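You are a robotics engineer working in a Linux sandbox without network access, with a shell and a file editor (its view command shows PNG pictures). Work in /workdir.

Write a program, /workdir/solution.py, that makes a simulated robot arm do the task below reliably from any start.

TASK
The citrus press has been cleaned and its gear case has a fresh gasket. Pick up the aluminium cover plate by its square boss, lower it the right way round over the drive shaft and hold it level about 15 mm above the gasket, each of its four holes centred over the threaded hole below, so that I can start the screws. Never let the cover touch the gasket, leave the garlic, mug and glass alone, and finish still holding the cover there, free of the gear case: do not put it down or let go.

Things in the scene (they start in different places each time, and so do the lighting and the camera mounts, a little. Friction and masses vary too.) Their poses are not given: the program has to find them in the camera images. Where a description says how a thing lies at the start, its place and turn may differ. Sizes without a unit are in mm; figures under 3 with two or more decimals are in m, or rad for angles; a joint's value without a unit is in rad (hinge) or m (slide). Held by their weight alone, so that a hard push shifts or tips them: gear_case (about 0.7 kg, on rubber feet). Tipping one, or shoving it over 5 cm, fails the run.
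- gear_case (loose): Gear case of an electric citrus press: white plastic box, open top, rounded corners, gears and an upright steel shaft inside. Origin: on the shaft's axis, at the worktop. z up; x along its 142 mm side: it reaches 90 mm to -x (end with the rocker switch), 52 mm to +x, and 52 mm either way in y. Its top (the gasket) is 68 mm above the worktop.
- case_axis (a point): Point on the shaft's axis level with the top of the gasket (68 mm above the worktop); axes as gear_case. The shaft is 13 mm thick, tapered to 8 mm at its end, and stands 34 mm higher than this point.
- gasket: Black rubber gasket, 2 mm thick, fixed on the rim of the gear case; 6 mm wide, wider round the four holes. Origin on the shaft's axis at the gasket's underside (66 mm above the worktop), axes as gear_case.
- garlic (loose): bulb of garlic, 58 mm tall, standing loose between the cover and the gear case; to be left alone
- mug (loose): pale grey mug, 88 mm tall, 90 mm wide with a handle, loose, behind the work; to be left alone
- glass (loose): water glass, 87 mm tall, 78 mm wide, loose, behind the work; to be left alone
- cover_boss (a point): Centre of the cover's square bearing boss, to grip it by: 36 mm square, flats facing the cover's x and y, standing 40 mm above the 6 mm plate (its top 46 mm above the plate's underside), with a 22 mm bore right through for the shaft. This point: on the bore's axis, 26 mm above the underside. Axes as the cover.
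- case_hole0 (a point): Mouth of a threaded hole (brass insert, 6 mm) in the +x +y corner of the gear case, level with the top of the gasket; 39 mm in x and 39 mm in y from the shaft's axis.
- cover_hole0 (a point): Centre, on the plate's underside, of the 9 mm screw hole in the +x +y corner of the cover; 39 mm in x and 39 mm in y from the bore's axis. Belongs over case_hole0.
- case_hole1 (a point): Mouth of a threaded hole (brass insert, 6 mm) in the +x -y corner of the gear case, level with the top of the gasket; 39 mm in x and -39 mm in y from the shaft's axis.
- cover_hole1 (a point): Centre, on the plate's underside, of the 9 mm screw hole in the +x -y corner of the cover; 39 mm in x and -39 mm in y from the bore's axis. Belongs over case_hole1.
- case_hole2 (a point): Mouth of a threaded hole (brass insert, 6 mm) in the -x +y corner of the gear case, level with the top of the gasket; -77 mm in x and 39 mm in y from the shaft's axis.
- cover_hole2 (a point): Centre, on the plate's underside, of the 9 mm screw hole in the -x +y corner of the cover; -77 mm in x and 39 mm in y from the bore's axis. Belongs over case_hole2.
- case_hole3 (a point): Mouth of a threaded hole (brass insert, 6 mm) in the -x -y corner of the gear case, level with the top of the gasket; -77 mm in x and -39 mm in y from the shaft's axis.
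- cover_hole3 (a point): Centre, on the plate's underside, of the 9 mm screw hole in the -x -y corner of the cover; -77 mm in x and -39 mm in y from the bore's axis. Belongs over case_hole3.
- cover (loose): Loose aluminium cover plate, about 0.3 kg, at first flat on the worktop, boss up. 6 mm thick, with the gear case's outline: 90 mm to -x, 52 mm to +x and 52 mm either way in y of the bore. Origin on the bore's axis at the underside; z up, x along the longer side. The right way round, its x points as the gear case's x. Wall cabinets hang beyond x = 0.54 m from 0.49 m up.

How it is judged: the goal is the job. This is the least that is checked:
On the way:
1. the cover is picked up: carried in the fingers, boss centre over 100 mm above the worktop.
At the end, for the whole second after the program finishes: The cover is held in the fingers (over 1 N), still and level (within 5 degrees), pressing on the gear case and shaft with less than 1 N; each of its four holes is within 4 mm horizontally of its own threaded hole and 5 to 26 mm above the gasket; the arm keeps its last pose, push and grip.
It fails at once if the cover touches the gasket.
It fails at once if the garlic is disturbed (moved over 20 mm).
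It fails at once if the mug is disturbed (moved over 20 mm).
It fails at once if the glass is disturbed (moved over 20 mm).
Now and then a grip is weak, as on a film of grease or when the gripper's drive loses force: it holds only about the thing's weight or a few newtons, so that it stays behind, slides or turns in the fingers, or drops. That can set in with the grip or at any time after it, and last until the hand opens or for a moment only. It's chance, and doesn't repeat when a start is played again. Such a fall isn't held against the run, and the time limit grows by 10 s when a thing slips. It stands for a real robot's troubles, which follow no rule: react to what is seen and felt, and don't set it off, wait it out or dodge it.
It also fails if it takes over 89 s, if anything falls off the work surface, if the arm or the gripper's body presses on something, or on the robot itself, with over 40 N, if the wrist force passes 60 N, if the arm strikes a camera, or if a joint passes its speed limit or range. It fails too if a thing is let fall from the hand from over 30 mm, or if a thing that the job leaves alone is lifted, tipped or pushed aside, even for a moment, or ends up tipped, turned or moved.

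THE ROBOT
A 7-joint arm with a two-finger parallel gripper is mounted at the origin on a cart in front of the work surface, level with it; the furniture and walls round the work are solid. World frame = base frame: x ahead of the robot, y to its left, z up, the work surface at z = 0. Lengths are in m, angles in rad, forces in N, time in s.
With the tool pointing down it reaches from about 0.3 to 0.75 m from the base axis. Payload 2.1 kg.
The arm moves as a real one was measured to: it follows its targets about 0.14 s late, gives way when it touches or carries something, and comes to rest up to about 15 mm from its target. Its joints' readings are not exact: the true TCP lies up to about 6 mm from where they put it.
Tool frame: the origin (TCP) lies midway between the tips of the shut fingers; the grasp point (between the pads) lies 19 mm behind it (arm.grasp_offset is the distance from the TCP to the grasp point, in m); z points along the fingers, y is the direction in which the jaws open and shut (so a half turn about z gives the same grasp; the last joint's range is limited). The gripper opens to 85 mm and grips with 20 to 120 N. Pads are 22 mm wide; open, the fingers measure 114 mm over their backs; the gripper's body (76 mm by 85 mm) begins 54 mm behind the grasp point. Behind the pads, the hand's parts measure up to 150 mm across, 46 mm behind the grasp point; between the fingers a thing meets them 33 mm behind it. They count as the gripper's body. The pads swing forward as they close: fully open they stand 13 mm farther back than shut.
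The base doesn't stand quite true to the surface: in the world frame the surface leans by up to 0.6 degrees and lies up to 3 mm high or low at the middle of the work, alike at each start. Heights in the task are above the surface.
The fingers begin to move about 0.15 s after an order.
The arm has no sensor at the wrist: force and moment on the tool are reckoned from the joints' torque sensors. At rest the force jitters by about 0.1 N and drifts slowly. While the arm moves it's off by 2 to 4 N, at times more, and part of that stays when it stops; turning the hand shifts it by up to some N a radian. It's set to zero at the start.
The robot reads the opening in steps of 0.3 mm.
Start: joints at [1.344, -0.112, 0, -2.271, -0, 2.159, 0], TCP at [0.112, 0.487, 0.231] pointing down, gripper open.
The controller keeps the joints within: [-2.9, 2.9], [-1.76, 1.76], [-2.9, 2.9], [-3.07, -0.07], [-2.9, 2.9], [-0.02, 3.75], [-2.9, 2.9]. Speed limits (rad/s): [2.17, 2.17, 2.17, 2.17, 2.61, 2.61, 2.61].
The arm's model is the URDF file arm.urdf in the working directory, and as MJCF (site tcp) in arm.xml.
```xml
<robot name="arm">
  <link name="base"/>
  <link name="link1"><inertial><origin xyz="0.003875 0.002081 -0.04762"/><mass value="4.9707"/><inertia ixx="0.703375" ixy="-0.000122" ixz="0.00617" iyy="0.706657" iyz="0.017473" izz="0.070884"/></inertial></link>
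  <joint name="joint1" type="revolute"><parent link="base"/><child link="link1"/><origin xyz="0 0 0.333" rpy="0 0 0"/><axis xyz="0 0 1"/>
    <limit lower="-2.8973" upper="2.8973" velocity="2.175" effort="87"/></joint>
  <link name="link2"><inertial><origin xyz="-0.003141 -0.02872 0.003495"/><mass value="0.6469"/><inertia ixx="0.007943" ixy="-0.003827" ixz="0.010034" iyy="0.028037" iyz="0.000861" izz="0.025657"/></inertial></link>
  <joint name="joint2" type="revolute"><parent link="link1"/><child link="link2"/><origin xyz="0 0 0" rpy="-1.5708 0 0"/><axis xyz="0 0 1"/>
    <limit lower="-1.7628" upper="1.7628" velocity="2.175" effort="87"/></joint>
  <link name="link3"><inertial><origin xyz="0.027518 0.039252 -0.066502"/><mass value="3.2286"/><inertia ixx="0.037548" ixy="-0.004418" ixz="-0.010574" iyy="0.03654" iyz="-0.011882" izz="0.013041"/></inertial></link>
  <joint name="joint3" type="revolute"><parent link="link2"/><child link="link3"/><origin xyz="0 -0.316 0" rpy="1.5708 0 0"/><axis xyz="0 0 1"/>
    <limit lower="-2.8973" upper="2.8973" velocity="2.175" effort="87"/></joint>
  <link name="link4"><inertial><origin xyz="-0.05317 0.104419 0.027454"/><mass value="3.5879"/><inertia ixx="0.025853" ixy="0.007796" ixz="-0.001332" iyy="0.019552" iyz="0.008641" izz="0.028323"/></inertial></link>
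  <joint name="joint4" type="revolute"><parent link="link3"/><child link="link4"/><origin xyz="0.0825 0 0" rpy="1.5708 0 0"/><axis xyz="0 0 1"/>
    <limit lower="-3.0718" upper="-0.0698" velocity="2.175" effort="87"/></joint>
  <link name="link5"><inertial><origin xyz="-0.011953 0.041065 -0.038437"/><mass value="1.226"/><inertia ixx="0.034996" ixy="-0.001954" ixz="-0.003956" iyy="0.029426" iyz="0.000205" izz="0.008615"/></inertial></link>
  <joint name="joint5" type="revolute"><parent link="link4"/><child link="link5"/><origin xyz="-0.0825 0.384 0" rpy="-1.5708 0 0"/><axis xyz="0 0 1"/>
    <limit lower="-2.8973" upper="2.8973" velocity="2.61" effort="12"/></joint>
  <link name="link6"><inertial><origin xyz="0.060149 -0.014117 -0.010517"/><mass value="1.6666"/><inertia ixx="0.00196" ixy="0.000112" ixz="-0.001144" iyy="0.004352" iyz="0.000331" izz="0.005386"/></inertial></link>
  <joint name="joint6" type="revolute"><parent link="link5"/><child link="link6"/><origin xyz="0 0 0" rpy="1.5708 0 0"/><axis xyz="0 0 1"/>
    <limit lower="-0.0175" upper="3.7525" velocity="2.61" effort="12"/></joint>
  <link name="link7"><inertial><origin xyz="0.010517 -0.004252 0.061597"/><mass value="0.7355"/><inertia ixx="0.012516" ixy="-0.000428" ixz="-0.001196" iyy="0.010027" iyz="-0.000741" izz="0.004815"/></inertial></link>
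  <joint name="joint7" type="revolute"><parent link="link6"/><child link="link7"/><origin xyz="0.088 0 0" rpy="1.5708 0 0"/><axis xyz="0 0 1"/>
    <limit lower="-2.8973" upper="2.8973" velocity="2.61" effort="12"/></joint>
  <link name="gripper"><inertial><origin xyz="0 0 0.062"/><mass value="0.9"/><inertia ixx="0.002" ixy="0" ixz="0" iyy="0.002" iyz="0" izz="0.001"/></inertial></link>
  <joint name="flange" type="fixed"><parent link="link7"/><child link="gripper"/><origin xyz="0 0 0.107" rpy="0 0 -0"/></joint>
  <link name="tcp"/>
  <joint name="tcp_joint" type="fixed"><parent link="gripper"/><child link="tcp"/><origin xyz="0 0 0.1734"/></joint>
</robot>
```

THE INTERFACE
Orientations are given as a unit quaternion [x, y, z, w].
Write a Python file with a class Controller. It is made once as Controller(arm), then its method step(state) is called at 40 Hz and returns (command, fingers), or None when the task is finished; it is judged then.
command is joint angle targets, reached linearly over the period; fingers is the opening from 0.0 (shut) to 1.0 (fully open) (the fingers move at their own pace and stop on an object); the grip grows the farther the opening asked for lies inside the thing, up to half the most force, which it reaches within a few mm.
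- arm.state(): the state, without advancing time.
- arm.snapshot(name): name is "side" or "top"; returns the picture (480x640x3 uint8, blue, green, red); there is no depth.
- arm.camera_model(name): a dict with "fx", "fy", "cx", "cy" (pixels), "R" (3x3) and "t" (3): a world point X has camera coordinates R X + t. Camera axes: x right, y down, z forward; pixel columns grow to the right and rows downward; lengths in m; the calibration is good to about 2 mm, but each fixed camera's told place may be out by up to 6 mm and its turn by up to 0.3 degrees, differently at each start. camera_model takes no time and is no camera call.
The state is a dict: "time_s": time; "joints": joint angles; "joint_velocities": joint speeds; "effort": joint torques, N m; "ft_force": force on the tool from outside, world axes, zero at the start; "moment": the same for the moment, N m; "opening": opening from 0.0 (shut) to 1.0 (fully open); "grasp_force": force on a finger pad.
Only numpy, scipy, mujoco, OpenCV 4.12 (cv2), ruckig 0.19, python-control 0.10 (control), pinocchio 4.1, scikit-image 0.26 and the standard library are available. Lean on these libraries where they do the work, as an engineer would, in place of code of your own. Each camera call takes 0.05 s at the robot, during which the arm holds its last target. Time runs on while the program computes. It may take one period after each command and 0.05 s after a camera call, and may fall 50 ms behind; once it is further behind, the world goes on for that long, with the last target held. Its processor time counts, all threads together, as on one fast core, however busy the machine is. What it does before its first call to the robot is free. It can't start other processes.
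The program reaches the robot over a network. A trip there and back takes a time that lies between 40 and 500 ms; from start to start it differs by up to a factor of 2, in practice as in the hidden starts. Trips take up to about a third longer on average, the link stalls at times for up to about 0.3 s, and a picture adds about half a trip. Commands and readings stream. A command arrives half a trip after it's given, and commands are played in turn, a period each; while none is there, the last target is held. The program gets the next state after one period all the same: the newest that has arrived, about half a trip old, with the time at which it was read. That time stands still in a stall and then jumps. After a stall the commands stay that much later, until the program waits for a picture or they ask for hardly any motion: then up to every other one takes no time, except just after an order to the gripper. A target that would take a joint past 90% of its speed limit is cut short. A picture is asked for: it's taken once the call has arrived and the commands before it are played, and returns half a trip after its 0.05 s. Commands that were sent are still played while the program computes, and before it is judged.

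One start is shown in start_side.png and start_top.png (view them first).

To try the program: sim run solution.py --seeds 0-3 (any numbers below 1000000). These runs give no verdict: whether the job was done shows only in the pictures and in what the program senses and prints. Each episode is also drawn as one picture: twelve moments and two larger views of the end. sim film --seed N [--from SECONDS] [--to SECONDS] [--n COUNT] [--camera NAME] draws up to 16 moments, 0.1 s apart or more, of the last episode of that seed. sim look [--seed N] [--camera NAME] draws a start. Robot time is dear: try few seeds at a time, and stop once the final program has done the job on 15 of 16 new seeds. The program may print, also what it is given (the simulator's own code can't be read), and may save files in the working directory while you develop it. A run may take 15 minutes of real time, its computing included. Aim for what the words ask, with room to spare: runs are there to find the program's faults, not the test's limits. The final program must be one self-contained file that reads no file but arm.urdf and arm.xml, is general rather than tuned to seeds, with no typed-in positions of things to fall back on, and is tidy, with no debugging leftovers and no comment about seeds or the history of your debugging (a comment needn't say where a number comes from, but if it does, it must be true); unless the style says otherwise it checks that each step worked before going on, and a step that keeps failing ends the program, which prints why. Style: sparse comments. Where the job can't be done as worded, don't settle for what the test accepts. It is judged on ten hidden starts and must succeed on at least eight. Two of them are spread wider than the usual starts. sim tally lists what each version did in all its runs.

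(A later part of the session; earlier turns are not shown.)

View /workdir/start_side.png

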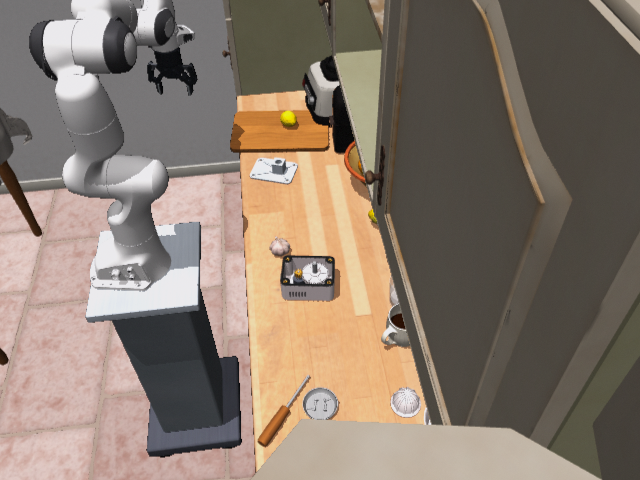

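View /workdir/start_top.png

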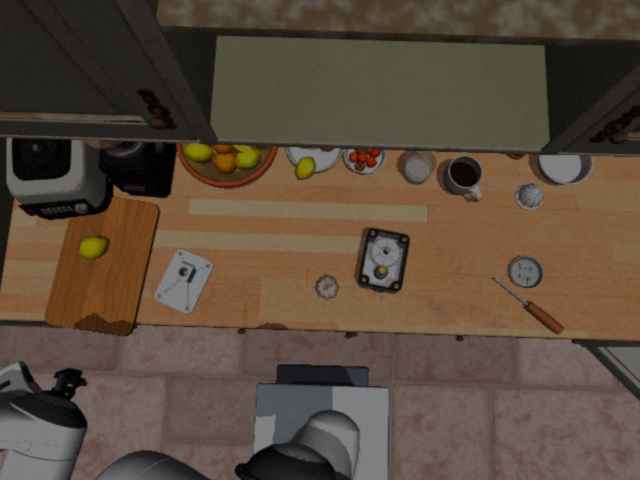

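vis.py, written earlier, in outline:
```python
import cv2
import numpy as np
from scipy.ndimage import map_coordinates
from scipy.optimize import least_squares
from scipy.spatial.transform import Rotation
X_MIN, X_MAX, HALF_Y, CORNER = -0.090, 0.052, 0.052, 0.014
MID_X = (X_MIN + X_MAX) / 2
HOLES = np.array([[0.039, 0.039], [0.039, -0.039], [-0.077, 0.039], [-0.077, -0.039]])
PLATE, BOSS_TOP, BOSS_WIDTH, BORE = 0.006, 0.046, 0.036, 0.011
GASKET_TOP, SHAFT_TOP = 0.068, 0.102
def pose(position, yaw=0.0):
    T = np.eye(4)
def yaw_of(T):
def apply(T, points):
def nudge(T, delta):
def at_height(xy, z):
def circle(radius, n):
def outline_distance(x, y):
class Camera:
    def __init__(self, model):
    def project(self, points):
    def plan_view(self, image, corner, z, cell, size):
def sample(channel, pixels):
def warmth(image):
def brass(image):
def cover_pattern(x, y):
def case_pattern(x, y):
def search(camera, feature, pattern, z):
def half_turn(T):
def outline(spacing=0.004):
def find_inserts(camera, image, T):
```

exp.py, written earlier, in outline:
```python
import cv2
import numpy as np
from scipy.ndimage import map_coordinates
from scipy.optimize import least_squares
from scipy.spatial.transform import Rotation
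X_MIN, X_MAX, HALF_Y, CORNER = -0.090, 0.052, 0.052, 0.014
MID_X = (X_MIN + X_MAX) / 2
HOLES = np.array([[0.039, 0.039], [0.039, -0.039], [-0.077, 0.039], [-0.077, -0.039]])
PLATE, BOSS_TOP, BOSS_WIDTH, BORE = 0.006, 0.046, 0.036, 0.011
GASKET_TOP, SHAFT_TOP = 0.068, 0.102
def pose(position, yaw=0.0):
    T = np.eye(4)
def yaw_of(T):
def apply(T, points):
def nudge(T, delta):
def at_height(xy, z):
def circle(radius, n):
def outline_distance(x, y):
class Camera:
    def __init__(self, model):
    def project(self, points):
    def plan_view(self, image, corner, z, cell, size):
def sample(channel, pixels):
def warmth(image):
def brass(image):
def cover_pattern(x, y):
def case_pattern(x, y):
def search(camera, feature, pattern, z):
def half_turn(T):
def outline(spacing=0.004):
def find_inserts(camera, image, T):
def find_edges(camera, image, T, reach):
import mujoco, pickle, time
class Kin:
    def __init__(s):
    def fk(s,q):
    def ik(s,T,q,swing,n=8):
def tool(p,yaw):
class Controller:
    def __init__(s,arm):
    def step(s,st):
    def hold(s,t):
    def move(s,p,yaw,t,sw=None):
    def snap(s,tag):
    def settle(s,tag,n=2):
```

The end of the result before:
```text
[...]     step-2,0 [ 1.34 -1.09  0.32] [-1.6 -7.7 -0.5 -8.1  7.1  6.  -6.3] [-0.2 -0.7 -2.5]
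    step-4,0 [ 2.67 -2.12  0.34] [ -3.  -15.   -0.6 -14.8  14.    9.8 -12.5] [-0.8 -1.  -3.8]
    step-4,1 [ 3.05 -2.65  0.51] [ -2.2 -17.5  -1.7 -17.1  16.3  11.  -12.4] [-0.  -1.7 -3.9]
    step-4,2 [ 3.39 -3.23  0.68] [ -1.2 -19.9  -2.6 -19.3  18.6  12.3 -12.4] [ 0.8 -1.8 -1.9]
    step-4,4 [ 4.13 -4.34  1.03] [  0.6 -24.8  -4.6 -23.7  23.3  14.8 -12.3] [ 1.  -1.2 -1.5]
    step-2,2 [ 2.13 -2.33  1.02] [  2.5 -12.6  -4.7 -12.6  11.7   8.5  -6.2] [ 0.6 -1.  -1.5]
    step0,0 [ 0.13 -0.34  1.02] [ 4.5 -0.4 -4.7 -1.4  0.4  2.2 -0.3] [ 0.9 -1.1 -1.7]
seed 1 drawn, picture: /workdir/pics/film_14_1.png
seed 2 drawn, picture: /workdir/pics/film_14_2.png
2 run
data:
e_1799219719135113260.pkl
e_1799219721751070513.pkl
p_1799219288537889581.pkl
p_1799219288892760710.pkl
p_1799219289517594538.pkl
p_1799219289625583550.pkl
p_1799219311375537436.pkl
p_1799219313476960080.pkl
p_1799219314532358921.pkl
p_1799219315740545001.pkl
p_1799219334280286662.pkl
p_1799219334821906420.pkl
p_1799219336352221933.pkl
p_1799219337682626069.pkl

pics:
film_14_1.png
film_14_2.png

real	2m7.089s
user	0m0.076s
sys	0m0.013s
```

```bash
cd /workdir; cat > t3.py <<'E'
from vis import *
import pickle,glob
rows=[]
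for f in sorted(glob.glob('data/e_*')):
    d=pickle.load(open(f,'rb'))
    import exp; k=exp.Kin()
    for n in ('top','side'):
        c=Camera(d['cams'][n]); r=[]
        for tag,ims,st in d['pics'][1:]:
            u,v=c.project(k.fk(st['joints'])[:3,3]).astype(int)
            r.append(cv2.convertScaleAbs(cv2.resize(ims[n][v-55:v+55,u-55:u+55],None,fx=4,fy=4,interpolation=cv2.INTER_CUBIC),alpha=1.4 if n=='top' else 1))
        rows.append(np.hstack(r))
cv2.imwrite('/tmp/a.png',np.vstack(rows))
E
python t3.py
```

View /tmp/a.png

View /workdir/pics/film_14_2.png

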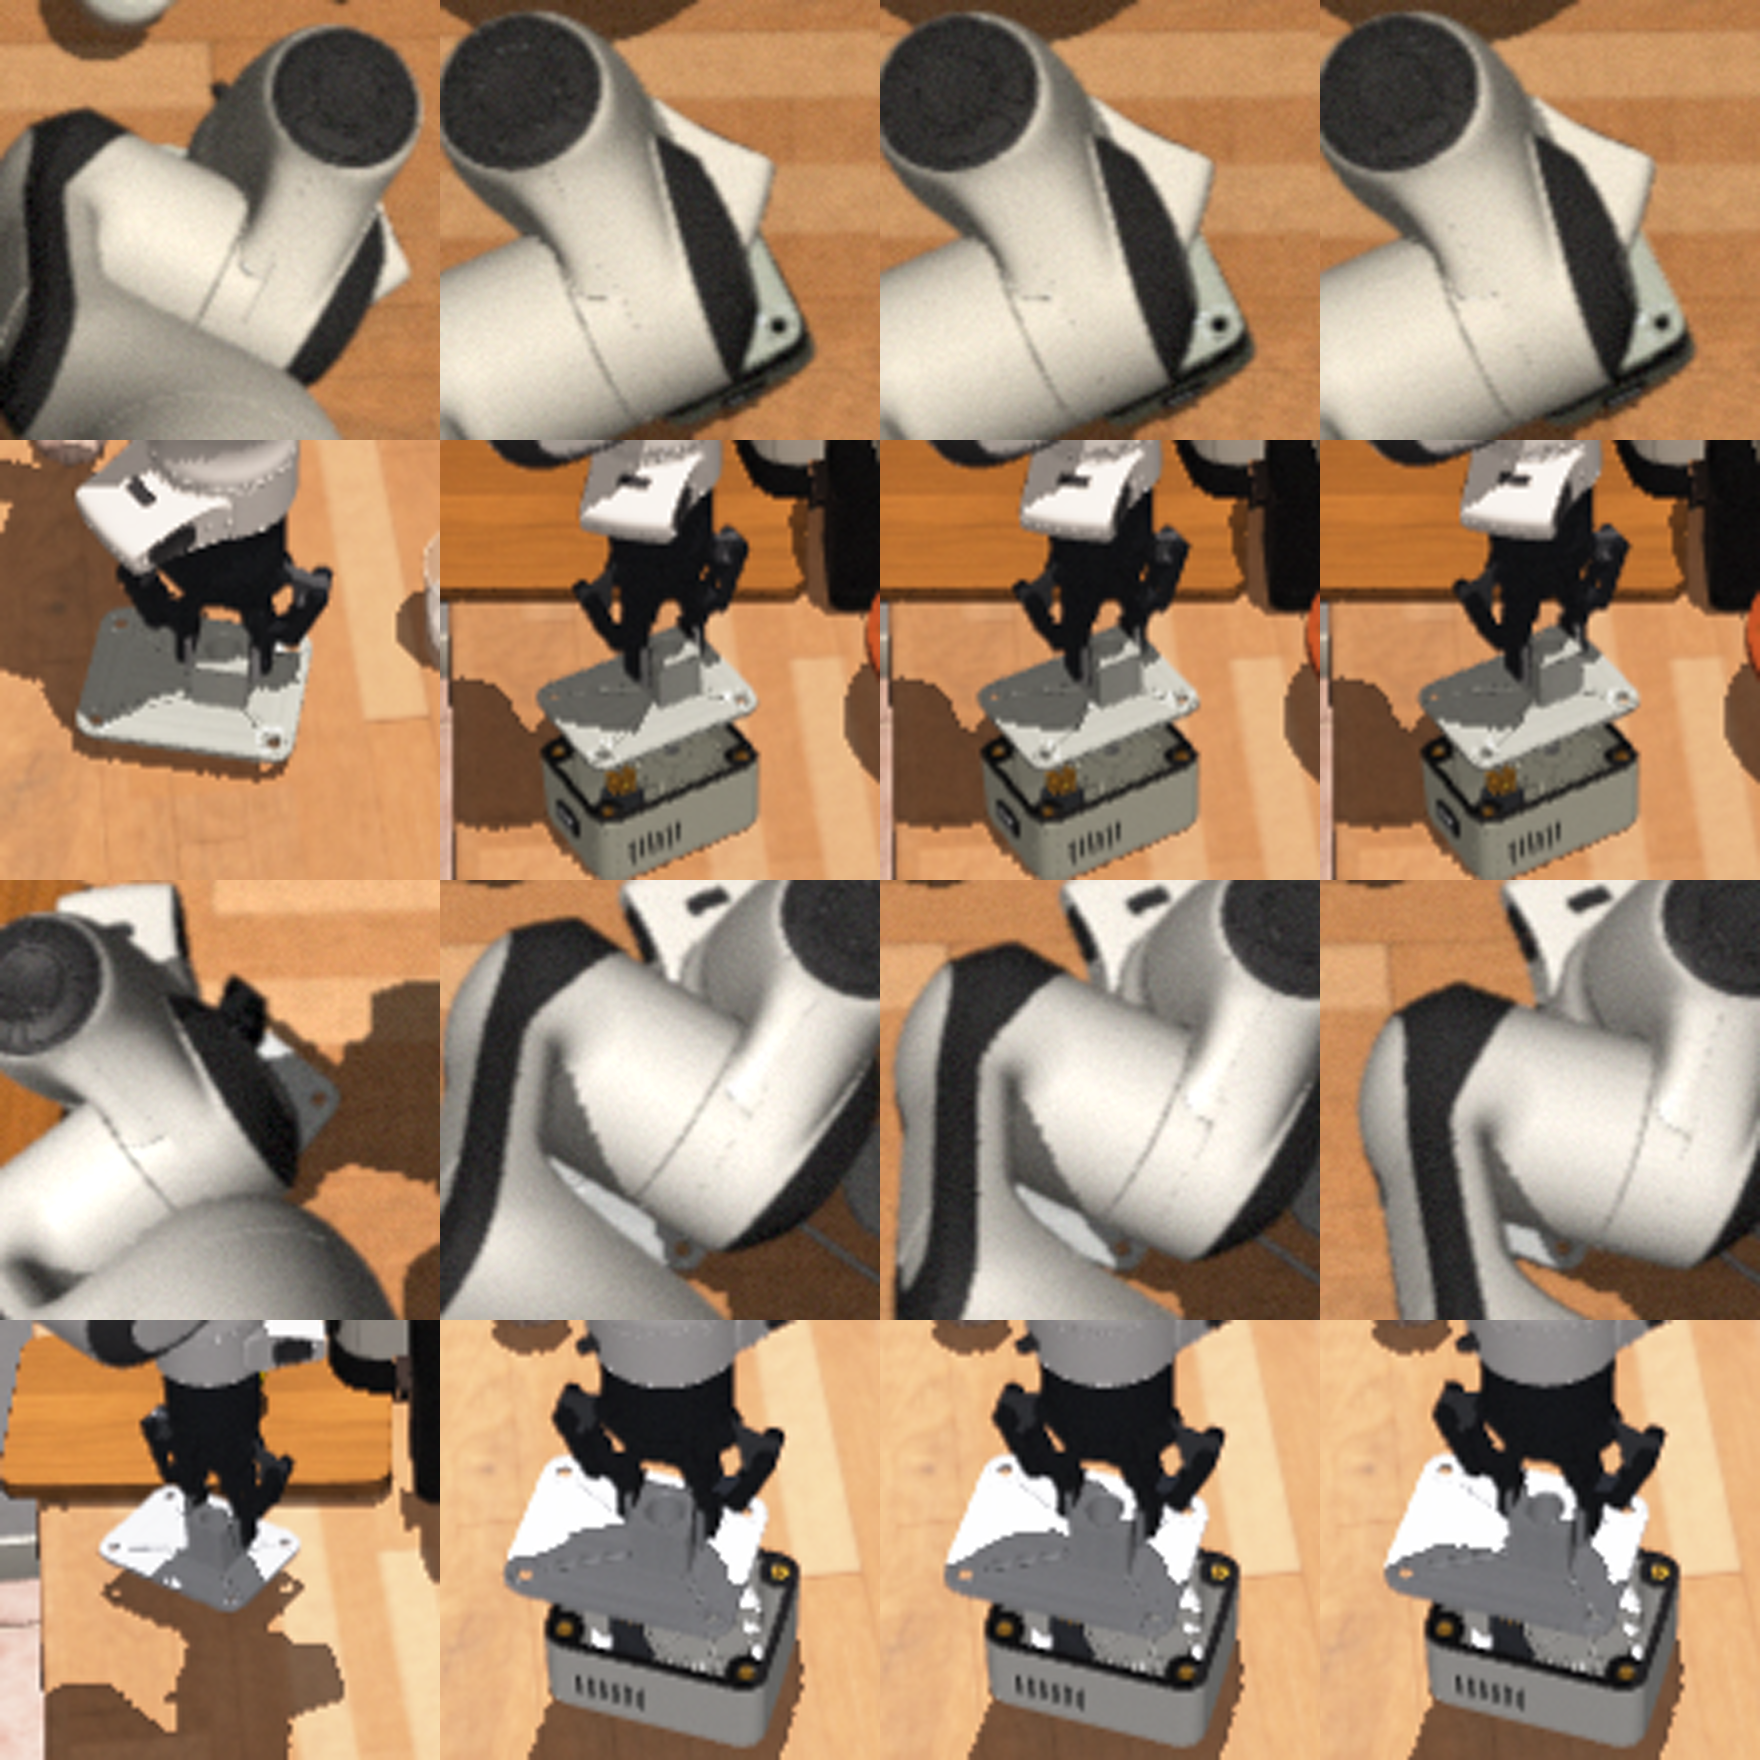

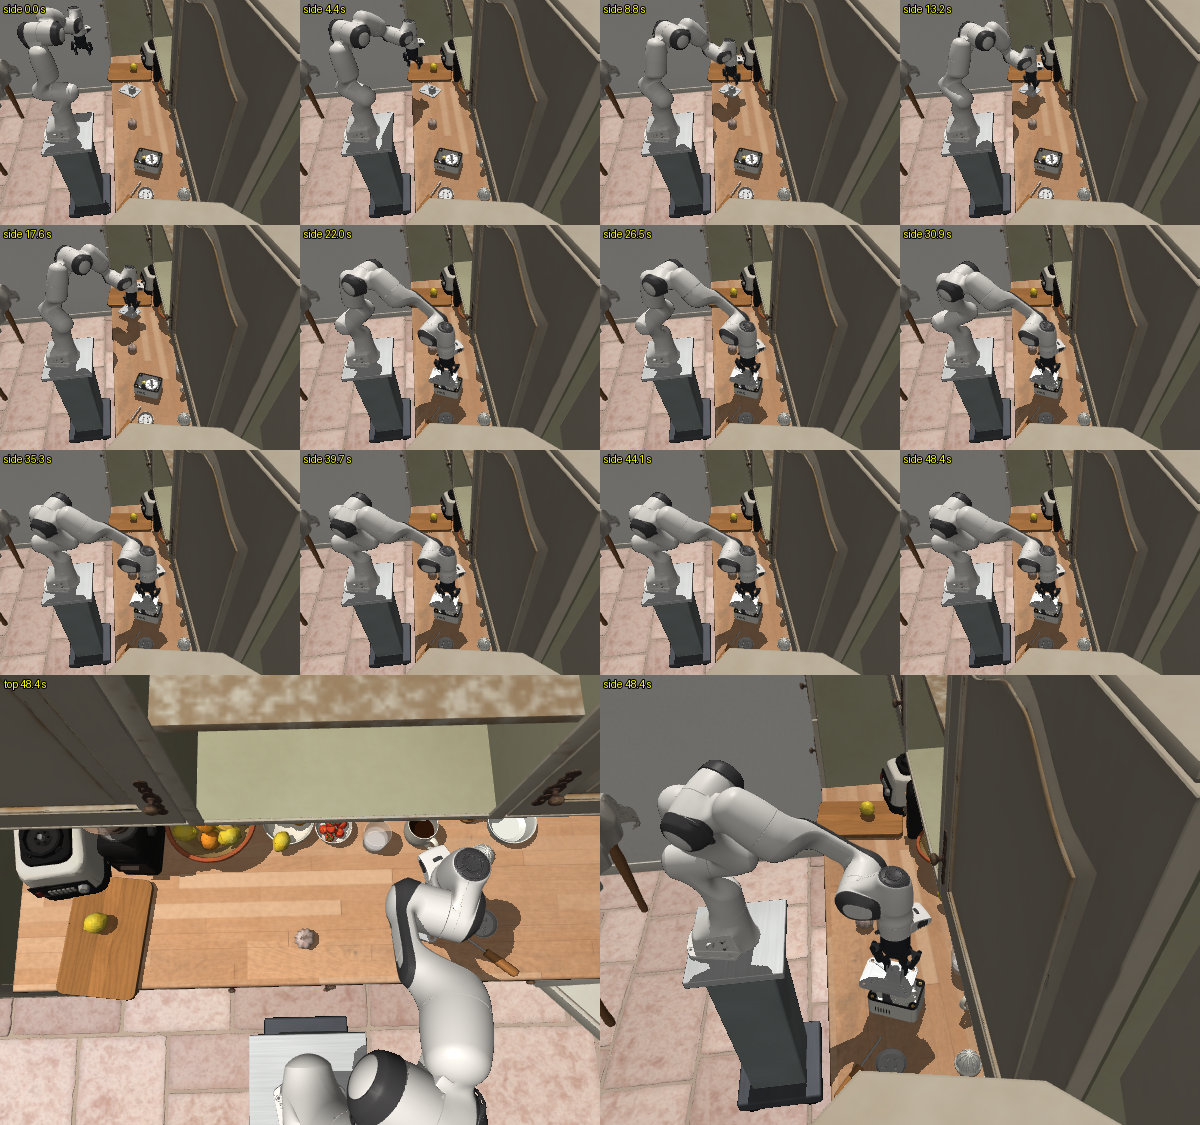

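```bash
cd /workdir; python -c "import matplotlib" ; cat > plot.py <<'E'
import cv2,numpy as np
def plot(series,fn,W=1800,H=170):
    out=[]
    cols=[(200,0,0),(0,0,220),(0,150,0),(0,160,200)]
    for name,t,ys in series:
        im=np.full((H,W,3),255,np.uint8); lo=min(np.min(y) for y in ys); hi=max(np.max(y) for y in ys)+1e-9
        X=lambda t_:(t_-t[0])/(t[-1]-t[0])*(W-1); Y=lambda y:H-5-(y-lo)/(hi-lo)*(H-10)
        for s in range(int(t[0])+1,int(t[-1])+1): cv2.line(im,(int(X(s)),0),(int(X(s)),H),(235,)*3 if s%5 else (180,)*3)
        cv2.line(im,(0,int(Y(0))),(W,int(Y(0))),(150,)*3)
        for y,c in zip(ys,cols): cv2.polylines(im,[np.int32(np.c_[X(t),Y(y)])],False,c,1,cv2.LINE_AA)
        cv2.putText(im,'%s [%.1f %.1f] t0=%.1f'%(name,lo,hi,t[0]),(5,15),0,.5,(0,0,0)); im[-1]=0; out.append(im)
    cv2.imwrite(fn,np.vstack(out))
E
cat > t4.py <<'E'
import pickle,glob,numpy as np
from plot import plot
np.set_printoptions(precision=1,suppress=True,linewidth=170)
for f in sorted(glob.glob('data/e_*')):
    d=pickle.load(open(f,'rb')); L=d['log']
    t=np.array([l[0]['time_s'] for l in L]); q=np.array([l[0]['joints'] for l in L]); c=np.array([l[1]+l[2] for l in L]); v=np.array([l[0]['joint_velocities'] for l in L])
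    i=np.arange(len(L))*.025
    best=min(range(5,50),key=lambda k:np.sum((c[:-k]-q[k:])**2)); print('lag',best*.025, 'snap',t[0])
    k=best; e=(c[:-k]-q[k:])*1e3
    plot([('j%d'%(j+1),i[k:],[np.clip(e[:,j],-45,45),np.clip(v[k:,j]*300,-10,10)]) for j in range(7)]+[('F',i,list(np.array([l[0]['ft_force'] for l in L]).T)),('grip',i,[np.array([l[0]['grasp_force'] for l in L]),np.array([l[0]['opening']*85 for l in L])])],'/tmp/b%s.png'%f[-5])
    print(f)
E
python t4.py
```

```text
lag 0.625 snap 0.0
data/e_1799219719135113260.pkl
lag 0.75 snap 0.0
data/e_1799219721751070513.pkl
```

View /tmp/b3.png

View /tmp/b0.png

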